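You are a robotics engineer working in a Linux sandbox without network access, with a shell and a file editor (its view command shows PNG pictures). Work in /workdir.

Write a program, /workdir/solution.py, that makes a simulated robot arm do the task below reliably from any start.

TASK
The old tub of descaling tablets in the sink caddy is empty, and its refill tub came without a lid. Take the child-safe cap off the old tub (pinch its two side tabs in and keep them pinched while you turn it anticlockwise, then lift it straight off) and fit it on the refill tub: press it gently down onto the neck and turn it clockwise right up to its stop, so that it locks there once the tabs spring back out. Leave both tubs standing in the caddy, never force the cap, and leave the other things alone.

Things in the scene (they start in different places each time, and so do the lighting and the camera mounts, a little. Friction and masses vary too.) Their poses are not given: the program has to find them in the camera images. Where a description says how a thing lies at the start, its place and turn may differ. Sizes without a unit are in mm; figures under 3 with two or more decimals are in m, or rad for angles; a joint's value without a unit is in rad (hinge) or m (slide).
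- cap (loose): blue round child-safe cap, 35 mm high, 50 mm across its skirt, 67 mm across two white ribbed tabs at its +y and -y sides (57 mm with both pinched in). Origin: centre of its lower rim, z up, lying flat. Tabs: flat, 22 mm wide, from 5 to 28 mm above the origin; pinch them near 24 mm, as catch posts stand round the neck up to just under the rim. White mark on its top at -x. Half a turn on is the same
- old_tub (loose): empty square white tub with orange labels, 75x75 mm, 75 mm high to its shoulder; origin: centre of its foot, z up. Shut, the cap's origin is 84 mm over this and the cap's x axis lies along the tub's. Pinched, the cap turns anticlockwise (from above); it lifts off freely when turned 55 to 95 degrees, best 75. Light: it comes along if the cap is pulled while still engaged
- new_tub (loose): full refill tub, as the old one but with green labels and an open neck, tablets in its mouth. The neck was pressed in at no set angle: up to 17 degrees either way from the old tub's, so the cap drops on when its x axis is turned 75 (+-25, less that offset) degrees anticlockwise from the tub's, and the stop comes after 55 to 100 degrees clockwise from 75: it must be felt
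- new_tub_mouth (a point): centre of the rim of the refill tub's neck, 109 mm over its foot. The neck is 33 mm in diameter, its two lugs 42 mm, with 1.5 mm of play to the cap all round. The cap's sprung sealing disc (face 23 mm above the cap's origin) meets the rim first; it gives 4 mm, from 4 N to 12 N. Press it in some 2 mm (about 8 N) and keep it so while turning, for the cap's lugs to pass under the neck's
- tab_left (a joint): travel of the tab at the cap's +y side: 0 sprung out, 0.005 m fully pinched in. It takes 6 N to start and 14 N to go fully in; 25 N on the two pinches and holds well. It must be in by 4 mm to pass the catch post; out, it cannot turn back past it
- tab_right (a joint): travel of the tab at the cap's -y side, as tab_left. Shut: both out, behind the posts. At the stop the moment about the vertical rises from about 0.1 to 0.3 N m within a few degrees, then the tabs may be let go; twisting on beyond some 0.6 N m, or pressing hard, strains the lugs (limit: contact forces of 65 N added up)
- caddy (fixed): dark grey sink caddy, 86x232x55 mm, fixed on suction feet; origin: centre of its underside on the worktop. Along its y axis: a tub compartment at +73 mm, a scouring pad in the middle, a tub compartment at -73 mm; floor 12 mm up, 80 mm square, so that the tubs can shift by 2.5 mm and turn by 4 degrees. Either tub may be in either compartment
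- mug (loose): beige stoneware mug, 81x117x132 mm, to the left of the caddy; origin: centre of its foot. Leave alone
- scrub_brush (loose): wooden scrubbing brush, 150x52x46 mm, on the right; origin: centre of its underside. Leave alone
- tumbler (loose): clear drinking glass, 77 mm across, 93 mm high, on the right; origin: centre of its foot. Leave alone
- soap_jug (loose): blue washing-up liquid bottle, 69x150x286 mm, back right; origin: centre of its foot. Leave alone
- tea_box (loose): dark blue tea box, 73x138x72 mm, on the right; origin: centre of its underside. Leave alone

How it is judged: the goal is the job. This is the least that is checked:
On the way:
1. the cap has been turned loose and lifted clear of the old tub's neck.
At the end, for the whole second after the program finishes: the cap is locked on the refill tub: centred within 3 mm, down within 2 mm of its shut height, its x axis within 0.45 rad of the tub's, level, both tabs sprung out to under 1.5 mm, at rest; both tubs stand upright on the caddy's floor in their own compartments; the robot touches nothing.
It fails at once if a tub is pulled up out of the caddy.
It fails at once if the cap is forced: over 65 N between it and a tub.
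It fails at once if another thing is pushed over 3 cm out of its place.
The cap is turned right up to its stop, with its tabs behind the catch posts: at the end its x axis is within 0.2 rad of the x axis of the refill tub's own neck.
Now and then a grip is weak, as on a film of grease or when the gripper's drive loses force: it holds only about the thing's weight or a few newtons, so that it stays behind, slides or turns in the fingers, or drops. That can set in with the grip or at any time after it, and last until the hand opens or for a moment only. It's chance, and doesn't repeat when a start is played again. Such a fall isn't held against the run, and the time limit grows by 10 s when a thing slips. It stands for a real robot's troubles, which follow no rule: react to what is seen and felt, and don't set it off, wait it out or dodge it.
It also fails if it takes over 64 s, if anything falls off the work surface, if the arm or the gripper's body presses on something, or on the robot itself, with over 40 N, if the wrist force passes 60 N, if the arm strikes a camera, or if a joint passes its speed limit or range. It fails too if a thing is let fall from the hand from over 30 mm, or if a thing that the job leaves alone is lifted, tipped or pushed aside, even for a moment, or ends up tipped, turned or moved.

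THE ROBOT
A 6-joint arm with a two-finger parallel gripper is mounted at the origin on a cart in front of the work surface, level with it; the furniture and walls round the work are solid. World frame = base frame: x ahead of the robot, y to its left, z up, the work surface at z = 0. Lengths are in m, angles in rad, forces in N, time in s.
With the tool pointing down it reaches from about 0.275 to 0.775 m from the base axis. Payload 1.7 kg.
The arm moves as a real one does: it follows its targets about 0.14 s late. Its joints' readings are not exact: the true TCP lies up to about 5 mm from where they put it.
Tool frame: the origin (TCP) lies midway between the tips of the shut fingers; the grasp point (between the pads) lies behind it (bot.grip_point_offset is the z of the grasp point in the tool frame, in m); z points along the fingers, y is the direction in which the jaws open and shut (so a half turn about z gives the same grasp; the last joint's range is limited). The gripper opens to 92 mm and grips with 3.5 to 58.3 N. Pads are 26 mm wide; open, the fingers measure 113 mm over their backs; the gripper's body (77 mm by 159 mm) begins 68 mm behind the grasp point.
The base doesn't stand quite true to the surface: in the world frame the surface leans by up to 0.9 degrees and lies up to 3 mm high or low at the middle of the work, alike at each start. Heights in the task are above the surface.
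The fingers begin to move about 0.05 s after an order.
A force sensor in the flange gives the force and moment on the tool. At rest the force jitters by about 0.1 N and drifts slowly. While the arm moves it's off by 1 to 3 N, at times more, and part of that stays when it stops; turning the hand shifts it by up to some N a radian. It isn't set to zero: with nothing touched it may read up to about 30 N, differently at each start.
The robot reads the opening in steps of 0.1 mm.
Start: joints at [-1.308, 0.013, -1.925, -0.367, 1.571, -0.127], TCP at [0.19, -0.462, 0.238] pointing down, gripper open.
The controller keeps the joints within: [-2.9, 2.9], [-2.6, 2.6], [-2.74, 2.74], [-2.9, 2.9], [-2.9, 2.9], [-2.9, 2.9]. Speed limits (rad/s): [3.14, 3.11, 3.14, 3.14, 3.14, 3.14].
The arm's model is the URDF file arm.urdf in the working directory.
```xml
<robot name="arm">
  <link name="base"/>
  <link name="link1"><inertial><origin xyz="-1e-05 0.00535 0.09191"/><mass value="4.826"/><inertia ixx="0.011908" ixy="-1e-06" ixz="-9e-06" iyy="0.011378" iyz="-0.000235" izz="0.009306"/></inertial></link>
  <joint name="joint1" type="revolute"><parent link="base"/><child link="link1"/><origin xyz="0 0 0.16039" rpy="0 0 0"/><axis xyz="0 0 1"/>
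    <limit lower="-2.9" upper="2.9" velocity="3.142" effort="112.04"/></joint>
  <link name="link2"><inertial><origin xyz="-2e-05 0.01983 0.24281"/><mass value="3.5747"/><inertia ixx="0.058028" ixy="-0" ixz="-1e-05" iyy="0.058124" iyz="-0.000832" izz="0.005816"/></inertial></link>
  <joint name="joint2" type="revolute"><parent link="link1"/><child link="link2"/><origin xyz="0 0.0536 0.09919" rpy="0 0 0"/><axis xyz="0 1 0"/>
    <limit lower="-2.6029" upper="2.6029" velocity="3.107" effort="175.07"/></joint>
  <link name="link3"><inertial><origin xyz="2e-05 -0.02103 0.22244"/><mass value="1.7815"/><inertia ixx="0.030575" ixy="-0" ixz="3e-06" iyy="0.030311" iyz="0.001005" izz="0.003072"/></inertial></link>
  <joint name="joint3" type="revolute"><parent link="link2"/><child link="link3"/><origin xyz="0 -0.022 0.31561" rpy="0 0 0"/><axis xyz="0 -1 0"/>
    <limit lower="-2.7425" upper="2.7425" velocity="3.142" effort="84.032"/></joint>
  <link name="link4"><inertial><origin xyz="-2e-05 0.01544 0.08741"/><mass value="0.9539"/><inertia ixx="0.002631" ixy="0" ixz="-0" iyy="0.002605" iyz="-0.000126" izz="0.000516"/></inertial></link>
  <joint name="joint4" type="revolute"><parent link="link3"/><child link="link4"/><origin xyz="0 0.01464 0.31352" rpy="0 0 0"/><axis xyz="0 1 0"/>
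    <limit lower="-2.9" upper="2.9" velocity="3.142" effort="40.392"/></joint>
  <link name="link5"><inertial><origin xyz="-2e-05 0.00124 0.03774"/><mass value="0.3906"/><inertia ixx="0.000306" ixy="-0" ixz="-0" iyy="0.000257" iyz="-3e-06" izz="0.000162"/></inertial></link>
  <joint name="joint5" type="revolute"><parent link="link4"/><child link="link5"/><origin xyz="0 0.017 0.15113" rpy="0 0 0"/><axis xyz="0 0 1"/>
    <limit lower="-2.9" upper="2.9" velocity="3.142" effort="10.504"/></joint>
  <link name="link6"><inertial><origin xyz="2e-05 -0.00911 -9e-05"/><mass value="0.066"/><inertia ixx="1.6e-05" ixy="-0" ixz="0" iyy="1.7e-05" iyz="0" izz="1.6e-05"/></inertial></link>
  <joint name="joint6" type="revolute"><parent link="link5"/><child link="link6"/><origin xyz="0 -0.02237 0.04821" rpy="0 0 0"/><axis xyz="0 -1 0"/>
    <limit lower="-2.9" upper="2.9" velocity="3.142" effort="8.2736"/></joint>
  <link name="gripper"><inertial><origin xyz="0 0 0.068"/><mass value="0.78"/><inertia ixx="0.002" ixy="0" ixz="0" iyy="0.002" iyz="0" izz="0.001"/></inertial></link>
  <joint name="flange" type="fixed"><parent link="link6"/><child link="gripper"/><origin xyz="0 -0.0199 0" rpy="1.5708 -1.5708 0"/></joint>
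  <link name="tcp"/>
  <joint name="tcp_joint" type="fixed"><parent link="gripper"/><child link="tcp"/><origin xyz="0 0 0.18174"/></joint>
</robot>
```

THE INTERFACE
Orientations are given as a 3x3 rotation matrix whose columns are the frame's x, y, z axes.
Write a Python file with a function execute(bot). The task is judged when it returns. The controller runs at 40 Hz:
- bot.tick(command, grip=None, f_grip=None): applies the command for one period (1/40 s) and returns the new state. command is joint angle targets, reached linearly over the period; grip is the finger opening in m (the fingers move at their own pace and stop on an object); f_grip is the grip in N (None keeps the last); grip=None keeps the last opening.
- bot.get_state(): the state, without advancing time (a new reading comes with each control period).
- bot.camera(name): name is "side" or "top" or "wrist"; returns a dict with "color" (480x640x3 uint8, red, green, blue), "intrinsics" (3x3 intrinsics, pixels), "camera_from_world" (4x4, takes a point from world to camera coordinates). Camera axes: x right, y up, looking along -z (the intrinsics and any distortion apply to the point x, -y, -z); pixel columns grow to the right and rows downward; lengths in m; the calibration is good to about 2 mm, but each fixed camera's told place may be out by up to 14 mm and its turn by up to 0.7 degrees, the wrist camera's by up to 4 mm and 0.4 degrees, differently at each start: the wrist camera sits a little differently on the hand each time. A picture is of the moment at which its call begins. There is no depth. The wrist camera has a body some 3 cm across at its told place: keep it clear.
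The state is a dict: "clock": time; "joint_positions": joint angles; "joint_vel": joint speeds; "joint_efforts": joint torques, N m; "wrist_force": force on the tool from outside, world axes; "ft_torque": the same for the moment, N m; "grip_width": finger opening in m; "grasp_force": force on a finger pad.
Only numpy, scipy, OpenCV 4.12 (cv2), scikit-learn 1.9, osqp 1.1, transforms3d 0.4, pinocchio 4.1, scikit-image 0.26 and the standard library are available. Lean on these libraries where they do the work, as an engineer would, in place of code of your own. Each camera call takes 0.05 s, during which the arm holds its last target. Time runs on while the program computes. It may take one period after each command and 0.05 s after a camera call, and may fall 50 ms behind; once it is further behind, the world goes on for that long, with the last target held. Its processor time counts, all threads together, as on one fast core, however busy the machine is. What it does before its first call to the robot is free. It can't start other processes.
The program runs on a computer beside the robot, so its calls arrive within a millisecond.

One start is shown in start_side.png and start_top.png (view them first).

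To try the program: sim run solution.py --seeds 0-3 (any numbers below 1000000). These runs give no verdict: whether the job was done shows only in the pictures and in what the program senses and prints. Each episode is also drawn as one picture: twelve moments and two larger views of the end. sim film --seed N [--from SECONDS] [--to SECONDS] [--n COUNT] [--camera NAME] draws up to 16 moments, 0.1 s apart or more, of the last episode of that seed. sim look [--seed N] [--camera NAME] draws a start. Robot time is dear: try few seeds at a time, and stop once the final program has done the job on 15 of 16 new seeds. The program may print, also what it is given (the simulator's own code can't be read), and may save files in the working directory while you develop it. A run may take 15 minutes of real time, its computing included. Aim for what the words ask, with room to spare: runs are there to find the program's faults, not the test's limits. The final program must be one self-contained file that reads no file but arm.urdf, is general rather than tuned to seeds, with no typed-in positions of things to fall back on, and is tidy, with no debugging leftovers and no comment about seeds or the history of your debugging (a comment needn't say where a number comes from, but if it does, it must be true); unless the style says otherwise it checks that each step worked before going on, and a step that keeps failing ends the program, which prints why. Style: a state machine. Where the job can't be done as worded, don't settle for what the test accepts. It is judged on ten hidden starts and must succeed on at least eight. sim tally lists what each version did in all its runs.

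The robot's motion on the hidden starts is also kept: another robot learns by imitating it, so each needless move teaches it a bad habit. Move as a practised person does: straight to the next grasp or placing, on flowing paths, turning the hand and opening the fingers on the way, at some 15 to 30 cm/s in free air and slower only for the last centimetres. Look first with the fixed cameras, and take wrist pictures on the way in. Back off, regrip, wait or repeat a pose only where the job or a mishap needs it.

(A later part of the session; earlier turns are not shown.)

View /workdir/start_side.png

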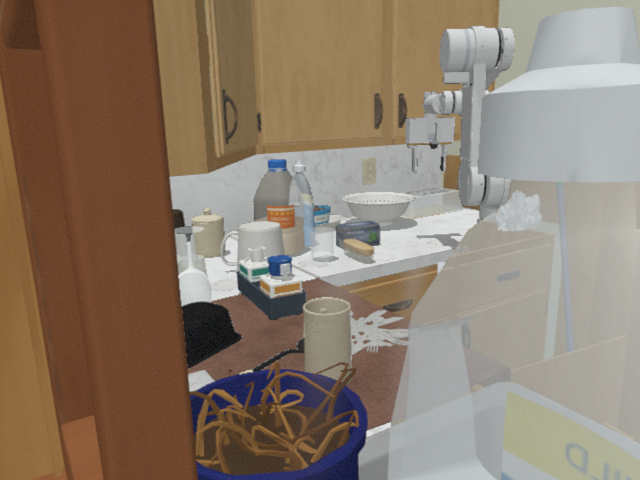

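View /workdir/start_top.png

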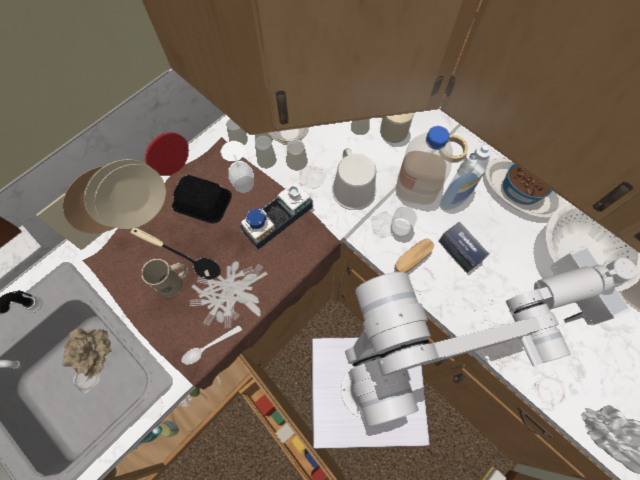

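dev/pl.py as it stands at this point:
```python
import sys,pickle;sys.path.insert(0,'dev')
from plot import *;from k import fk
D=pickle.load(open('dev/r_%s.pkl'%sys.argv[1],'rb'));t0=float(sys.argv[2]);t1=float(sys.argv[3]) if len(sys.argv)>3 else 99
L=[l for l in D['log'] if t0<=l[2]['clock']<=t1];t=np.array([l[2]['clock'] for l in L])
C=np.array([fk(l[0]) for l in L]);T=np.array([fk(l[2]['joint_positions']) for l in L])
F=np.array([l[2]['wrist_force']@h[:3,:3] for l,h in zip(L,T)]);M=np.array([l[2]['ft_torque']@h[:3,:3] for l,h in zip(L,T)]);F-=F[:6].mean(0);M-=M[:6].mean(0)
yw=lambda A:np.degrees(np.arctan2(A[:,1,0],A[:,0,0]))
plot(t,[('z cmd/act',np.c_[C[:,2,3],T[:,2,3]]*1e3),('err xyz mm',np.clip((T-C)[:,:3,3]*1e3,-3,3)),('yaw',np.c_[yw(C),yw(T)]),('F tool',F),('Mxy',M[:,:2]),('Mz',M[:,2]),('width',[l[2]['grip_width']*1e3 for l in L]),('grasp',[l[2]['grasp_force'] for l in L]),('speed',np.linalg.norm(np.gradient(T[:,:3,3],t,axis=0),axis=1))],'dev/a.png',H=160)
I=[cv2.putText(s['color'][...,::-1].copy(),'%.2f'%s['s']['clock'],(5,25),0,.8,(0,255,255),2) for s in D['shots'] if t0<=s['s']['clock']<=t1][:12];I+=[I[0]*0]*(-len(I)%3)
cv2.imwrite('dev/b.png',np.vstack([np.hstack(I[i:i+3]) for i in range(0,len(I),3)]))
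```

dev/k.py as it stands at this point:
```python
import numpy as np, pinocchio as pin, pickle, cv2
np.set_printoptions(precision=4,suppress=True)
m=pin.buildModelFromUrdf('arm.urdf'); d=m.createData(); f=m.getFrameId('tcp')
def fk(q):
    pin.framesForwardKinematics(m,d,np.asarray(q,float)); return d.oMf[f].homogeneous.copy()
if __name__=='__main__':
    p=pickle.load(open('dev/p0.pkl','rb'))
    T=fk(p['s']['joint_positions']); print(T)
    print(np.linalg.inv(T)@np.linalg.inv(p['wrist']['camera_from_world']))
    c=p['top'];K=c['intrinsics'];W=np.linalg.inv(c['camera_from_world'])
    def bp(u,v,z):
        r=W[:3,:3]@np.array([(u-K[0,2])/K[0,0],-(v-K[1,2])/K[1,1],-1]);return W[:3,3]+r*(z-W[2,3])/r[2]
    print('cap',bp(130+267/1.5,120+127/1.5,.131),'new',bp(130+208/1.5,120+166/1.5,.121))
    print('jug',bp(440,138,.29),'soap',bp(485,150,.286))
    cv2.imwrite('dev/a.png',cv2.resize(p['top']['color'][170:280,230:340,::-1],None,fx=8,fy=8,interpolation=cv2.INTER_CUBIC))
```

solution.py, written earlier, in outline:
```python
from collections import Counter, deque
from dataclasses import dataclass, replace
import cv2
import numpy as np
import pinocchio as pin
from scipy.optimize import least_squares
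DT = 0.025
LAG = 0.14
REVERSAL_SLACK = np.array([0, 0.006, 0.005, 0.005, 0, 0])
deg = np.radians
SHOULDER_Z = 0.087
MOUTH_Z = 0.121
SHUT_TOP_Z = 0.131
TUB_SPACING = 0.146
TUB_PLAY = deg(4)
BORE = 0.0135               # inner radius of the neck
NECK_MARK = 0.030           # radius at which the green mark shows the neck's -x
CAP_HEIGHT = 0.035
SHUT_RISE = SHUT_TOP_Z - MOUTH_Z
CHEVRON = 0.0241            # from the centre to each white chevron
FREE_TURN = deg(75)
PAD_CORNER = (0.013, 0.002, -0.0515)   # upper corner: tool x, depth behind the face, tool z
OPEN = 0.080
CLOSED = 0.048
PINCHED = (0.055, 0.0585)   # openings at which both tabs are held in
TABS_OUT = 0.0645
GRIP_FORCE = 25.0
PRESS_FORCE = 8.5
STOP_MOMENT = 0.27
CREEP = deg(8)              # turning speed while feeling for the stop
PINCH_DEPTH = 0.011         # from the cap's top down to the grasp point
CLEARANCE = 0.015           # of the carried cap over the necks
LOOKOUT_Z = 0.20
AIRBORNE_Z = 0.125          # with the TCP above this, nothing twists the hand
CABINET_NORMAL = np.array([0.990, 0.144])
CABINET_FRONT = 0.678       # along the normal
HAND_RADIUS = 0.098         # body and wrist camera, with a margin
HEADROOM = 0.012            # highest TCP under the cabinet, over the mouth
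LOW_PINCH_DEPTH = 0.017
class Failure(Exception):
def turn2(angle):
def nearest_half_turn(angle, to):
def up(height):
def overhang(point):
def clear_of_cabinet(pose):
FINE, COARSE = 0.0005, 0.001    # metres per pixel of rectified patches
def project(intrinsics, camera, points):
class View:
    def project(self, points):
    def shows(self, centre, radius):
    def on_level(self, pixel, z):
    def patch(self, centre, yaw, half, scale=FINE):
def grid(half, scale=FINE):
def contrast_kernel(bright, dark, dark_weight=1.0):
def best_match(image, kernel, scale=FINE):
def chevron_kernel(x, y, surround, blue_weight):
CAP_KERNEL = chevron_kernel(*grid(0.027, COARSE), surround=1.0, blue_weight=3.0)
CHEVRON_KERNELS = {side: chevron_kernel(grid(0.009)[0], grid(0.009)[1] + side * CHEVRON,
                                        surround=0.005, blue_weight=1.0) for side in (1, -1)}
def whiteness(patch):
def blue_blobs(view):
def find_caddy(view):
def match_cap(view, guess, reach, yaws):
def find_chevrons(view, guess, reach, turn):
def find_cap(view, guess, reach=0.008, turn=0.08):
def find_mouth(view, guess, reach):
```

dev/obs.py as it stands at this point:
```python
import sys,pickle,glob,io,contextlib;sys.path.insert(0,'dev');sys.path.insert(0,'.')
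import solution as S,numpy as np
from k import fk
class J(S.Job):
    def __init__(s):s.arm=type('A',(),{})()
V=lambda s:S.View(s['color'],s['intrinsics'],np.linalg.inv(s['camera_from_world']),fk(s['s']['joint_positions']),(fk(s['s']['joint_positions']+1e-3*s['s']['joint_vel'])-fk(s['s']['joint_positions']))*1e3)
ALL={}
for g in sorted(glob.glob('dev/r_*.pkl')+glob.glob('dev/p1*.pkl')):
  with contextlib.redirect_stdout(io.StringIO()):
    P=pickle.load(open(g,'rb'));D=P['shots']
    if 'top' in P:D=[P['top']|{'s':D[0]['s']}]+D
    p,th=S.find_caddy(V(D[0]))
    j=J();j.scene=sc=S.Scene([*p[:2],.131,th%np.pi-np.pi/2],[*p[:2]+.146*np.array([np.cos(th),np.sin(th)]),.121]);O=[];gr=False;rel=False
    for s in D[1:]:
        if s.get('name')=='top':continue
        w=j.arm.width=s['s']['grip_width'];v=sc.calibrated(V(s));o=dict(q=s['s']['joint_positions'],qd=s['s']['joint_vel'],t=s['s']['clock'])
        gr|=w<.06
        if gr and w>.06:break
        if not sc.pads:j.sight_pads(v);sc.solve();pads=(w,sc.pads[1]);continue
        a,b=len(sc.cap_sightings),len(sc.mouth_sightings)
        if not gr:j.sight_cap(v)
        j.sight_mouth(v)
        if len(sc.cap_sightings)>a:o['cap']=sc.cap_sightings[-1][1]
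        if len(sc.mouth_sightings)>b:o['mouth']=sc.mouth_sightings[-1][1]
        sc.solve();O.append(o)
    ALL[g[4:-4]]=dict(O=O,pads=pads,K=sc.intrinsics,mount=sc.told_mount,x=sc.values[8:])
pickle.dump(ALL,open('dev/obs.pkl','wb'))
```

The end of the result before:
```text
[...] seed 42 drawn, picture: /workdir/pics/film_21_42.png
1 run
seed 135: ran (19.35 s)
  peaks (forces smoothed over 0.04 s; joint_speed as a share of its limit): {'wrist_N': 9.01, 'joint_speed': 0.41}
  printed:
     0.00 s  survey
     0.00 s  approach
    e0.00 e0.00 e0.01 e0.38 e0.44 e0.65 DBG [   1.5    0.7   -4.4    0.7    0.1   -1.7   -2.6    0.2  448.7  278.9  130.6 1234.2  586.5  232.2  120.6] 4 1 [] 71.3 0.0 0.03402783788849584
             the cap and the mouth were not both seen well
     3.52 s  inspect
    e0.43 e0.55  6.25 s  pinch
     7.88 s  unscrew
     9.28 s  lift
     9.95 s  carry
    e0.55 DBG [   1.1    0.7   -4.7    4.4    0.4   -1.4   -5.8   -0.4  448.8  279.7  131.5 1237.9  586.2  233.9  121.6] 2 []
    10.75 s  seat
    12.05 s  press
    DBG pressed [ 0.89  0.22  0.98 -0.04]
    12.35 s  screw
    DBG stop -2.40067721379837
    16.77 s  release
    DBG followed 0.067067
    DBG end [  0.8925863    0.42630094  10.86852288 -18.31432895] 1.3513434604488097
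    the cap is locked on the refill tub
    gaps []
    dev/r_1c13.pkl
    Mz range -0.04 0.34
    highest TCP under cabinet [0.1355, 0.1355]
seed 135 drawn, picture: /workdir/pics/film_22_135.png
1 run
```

```bash
cd /workdir; python dev/pl.py 1c13 1.5 7; cp dev/b.png dev/d.png; python dev/pl.py 8c88 5.5; cp dev/a.png dev/c.png; python dev/pl.py 8ca1 2
```

View /workdir/dev/d.png

View /workdir/dev/c.png

View /workdir/dev/a.png

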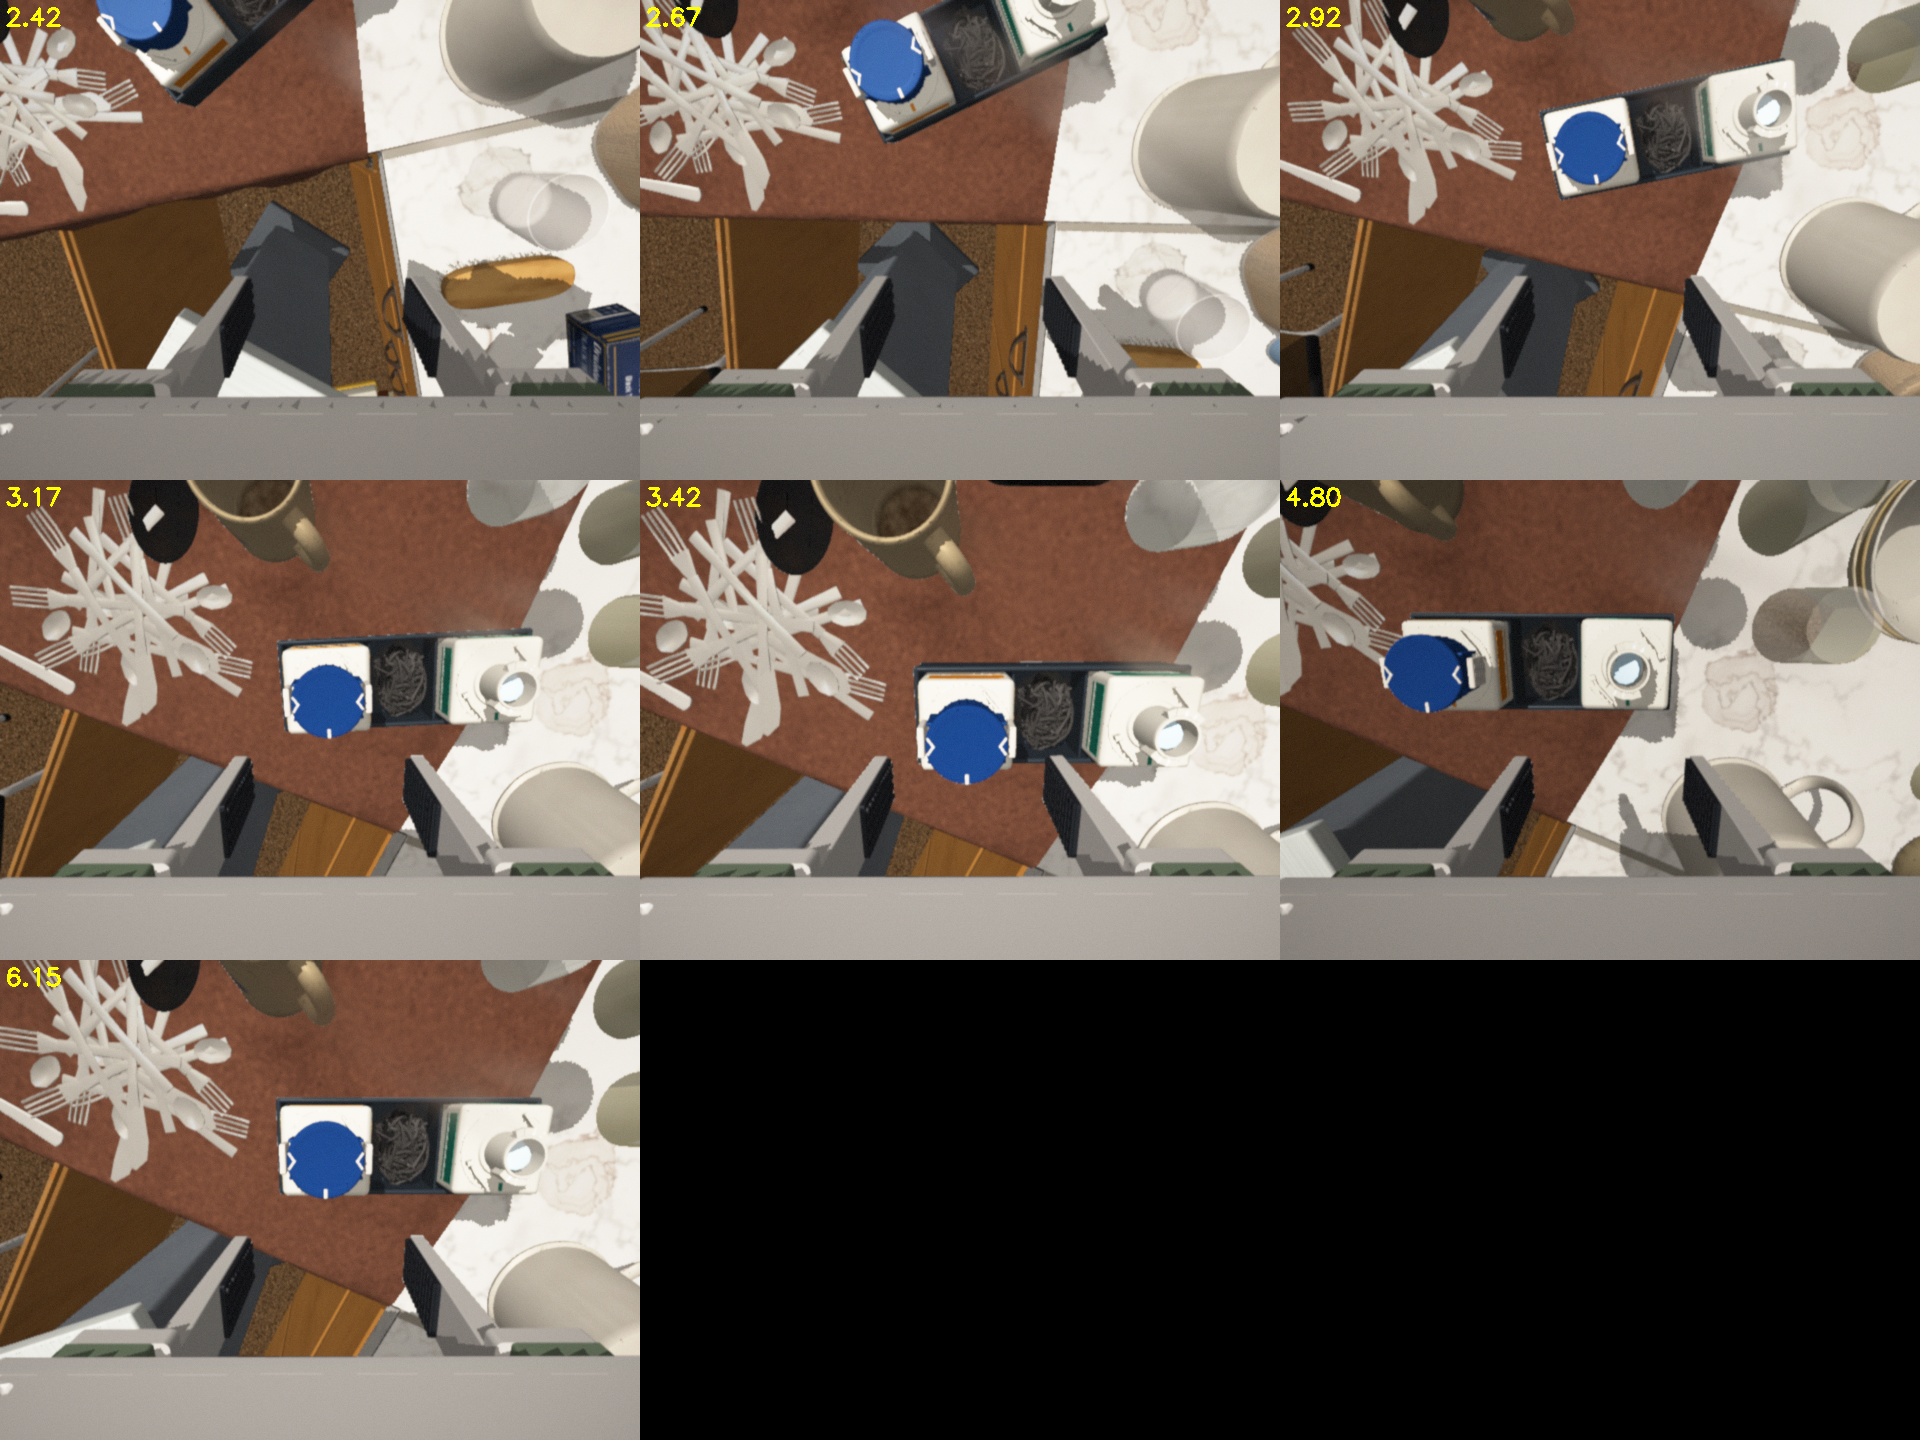

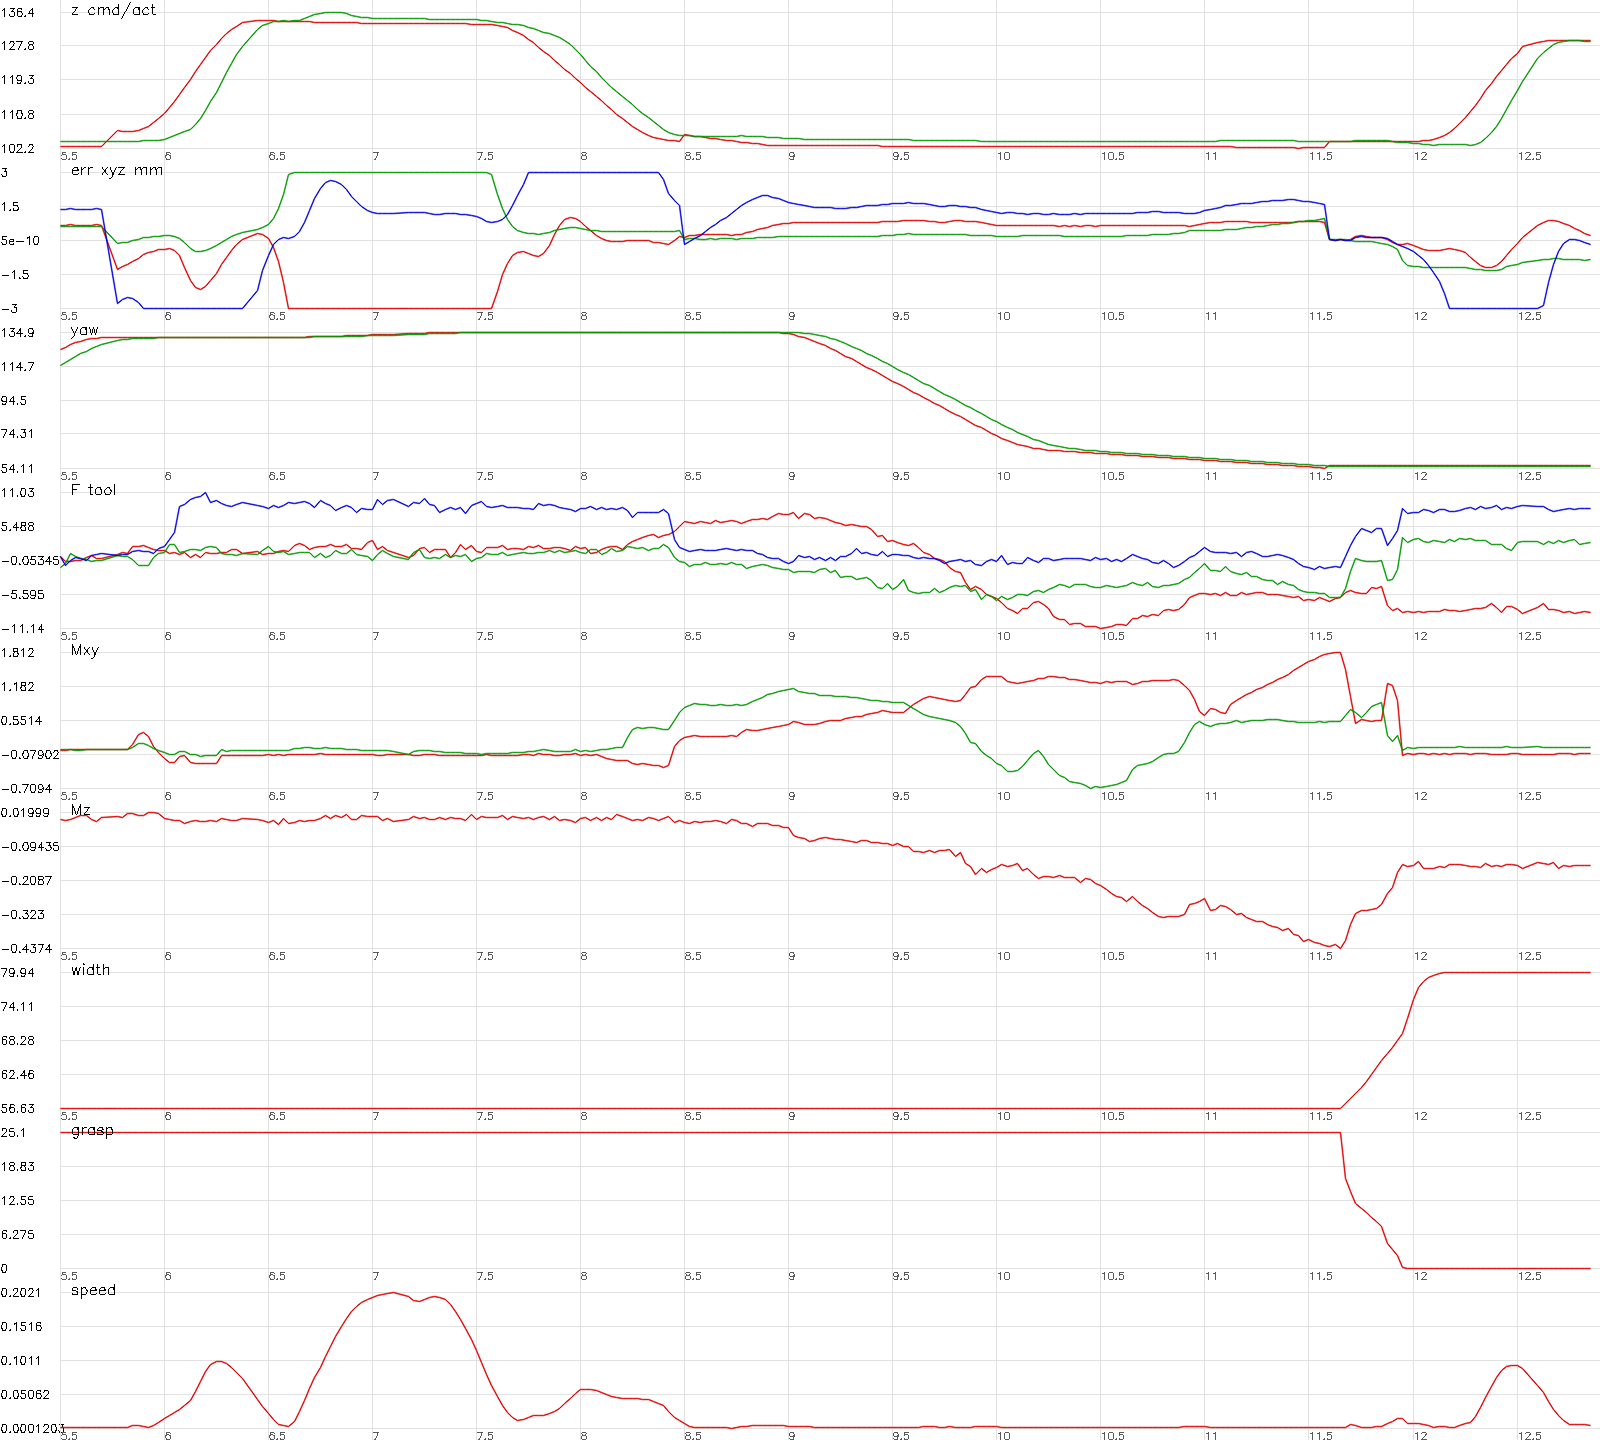

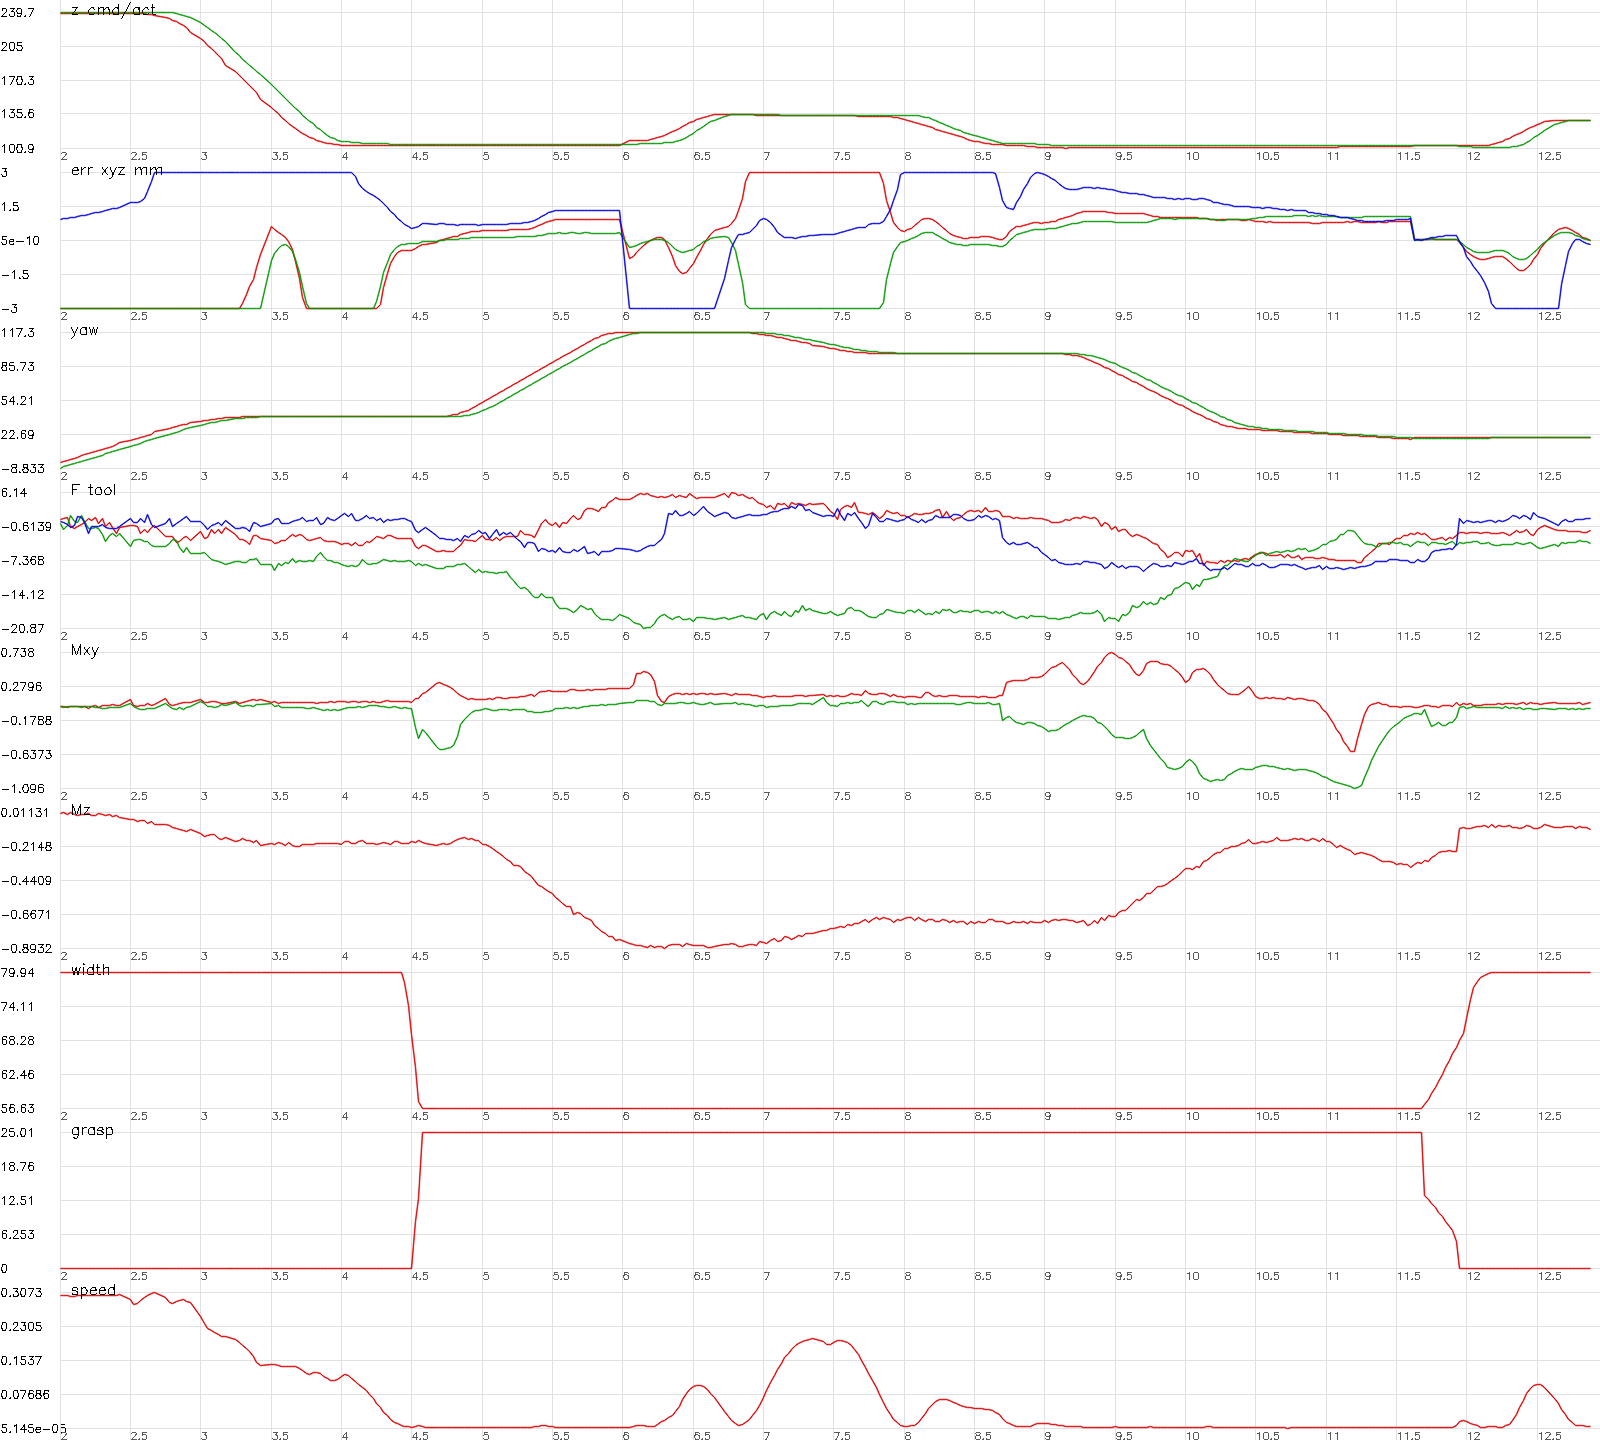

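```bash
cd /workdir; cat > dev/bench.py <<'E'
import sys,pickle,glob,io,contextlib;sys.path.insert(0,'dev');sys.path.insert(0,'.')
import solution as S,numpy as np,cv2
from k import fk
np.set_printoptions(precision=1,suppress=True,linewidth=200)
class J(S.Job):
    def __init__(s):s.arm=type('A',(),{})()
V=lambda s:S.View(s['color'],s['intrinsics'],np.linalg.inv(s['camera_from_world']),fk(s['s']['joint_positions']),(fk(s['s']['joint_positions']+1e-3*s['s']['joint_vel'])-fk(s['s']['joint_positions']))*1e3)
miss=[];rx=[]
for g in sorted(glob.glob('dev/r_*.pkl')):
  if len(sys.argv)>1 and g[6:10] not in sys.argv:continue
  with contextlib.redirect_stdout(io.StringIO()):
    D=pickle.load(open(g,'rb'))['shots'];p,th=S.find_caddy(V(D[0]))
    j=J();j.scene=sc=S.Scene([*p[:2],.131,th%np.pi-np.pi/2],[*p[:2]+.146*np.array([np.cos(th),np.sin(th)]),.121]);gr=False;st='';vs=[];first=None
    for n,s in enumerate(D[1:]):
        if s.get('name')=='top':continue
        w=j.arm.width=s['s']['grip_width'];v=sc.calibrated(V(s));gr|=w<.06
        if gr and w>.06:break
        if not sc.pads:j.sight_pads(v);sc.solve();continue
        if first is None and(gr or n>5):first=sc.values.copy()
        b,k=len(sc.mouth_sightings),len(sc.neck_yaws)
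        if not gr:j.sight_cap(v)
        j.sight_mouth(v);got=len(sc.mouth_sightings)>b;sc.solve();st+='-mM'[got+(len(sc.neck_yaws)>k)]+('!' if got and len(sc.mouth_sightings)==b else '');vs.append((V(s),st[-1],gr))
    for v,c,gr in vs:
        v=sc.calibrated(v)
        if c!='M' and not gr and v.shows(sc.mouth,.018):miss.append(cv2.putText(v.patch(sc.mouth,0,.04,.0004)[...,::-1].astype(np.uint8).copy(),g[6:-4]+c,(2,12),0,.45,(0,0,255)))
  print(g[6:-4],st.ljust(14),'rx %.1f -> %.1f'%(first[3]*1e3,sc.values[3]*1e3),'lag %.1f'%(sc.values[7]*1e3),sc.mouth*1e3,(first[12:]-sc.mouth)*1e3,np.degrees(sc.neck_yaws))
miss=miss[:54];miss+=[miss[0]*0]*(-len(miss)%9);cv2.imwrite('dev/a.png',np.vstack([np.hstack(miss[i:i+9]) for i in range(0,len(miss),9)]))
E
python dev/bench.py
```

View /workdir/dev/a.png

```text
02f4 -MMM---M-m-m-m-m rx 2.4 -> 3.0 lag 1.0 [408.2 308.6 121.6] [ 0.3  0.2 -0.4] [50.9 51.4 51.9 53.3]
12dc --MMM-M-       rx 1.1 -> 4.4 lag 0.3 [478.  303.5 121.7] [-0.5 -0.1  0.6] [31.2 31.9 31.6 33.9]
1c13 --m--m-----    rx 0.7 -> 4.4 lag -0.4 [586.2 233.9 121.6] [ 0.3 -1.7 -1.1] []
2f27 --MM-          rx -0.5 -> -0.5 lag 0.8 [469.7 287.2 120.8] [0. 0. 0.] [17.5 18.1]
4147 -MMM---M       rx -0.3 -> 4.2 lag -0.1 [430.7 315.5 120.7] [-0.8 -0.6 -0.8] [52.3 52.4 53.2 54.7]
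493d -MMM----       rx -0.1 -> -0.1 lag 0.9 [466.5 155.6 120.8] [0. 0. 0.] [41.7 42.5 43.1]
573f -MMMM--M       rx -0.0 -> 0.9 lag 1.9 [513.3 311.8 121.5] [-0.1 -0.4 -0.4] [23.3 23.9 24.5 23.8 25.9]
5f31 -mMMM----      rx 1.4 -> 1.4 lag 0.4 [593.9 261.  121.7] [0. 0. 0.] [47.  47.6 47.8]
677f --MMM--M       rx -0.8 -> 4.0 lag -0.0 [458.5 291.8 121.2] [-0.9 -0.5 -0.5] [37.3 37.8 37.1 39.3]
75b8 MMMM-          rx 0.8 -> 0.8 lag 1.1 [546.3 149.6 121.5] [ 0. -0. -0.] [1.8 2.9 3.7 4.3]
7b5c --MM---M       rx -0.0 -> 2.1 lag 0.5 [499.8 283.7 121.8] [-0.6 -0.1 -0.4] [35.8 36.6 38.5]
8c88 -MMMM----      rx -5.2 -> -5.2 lag 4.0 [568.8 155.9 121.2] [0. 0. 0.] [57.7 58.6 60.4 60.6]
8c88a -MMMmM----     rx -5.8 -> -5.8 lag 3.4 [568.3 156.1 121.5] [ 0.1 -0.1 -0.1] [57.8 58.7 60.5 59.9]
8ca1 --MMM---m      rx 0.7 -> -0.3 lag 0.5 [492.8 390.7 121.3] [ 0.4 -0.2  0.5] [22.  22.4 22.7]
f9ec -MMM----       rx -2.4 -> -2.4 lag 2.8 [517.6 238.3 120.8] [0. 0. 0.] [53.5 54.5 56. ]
```

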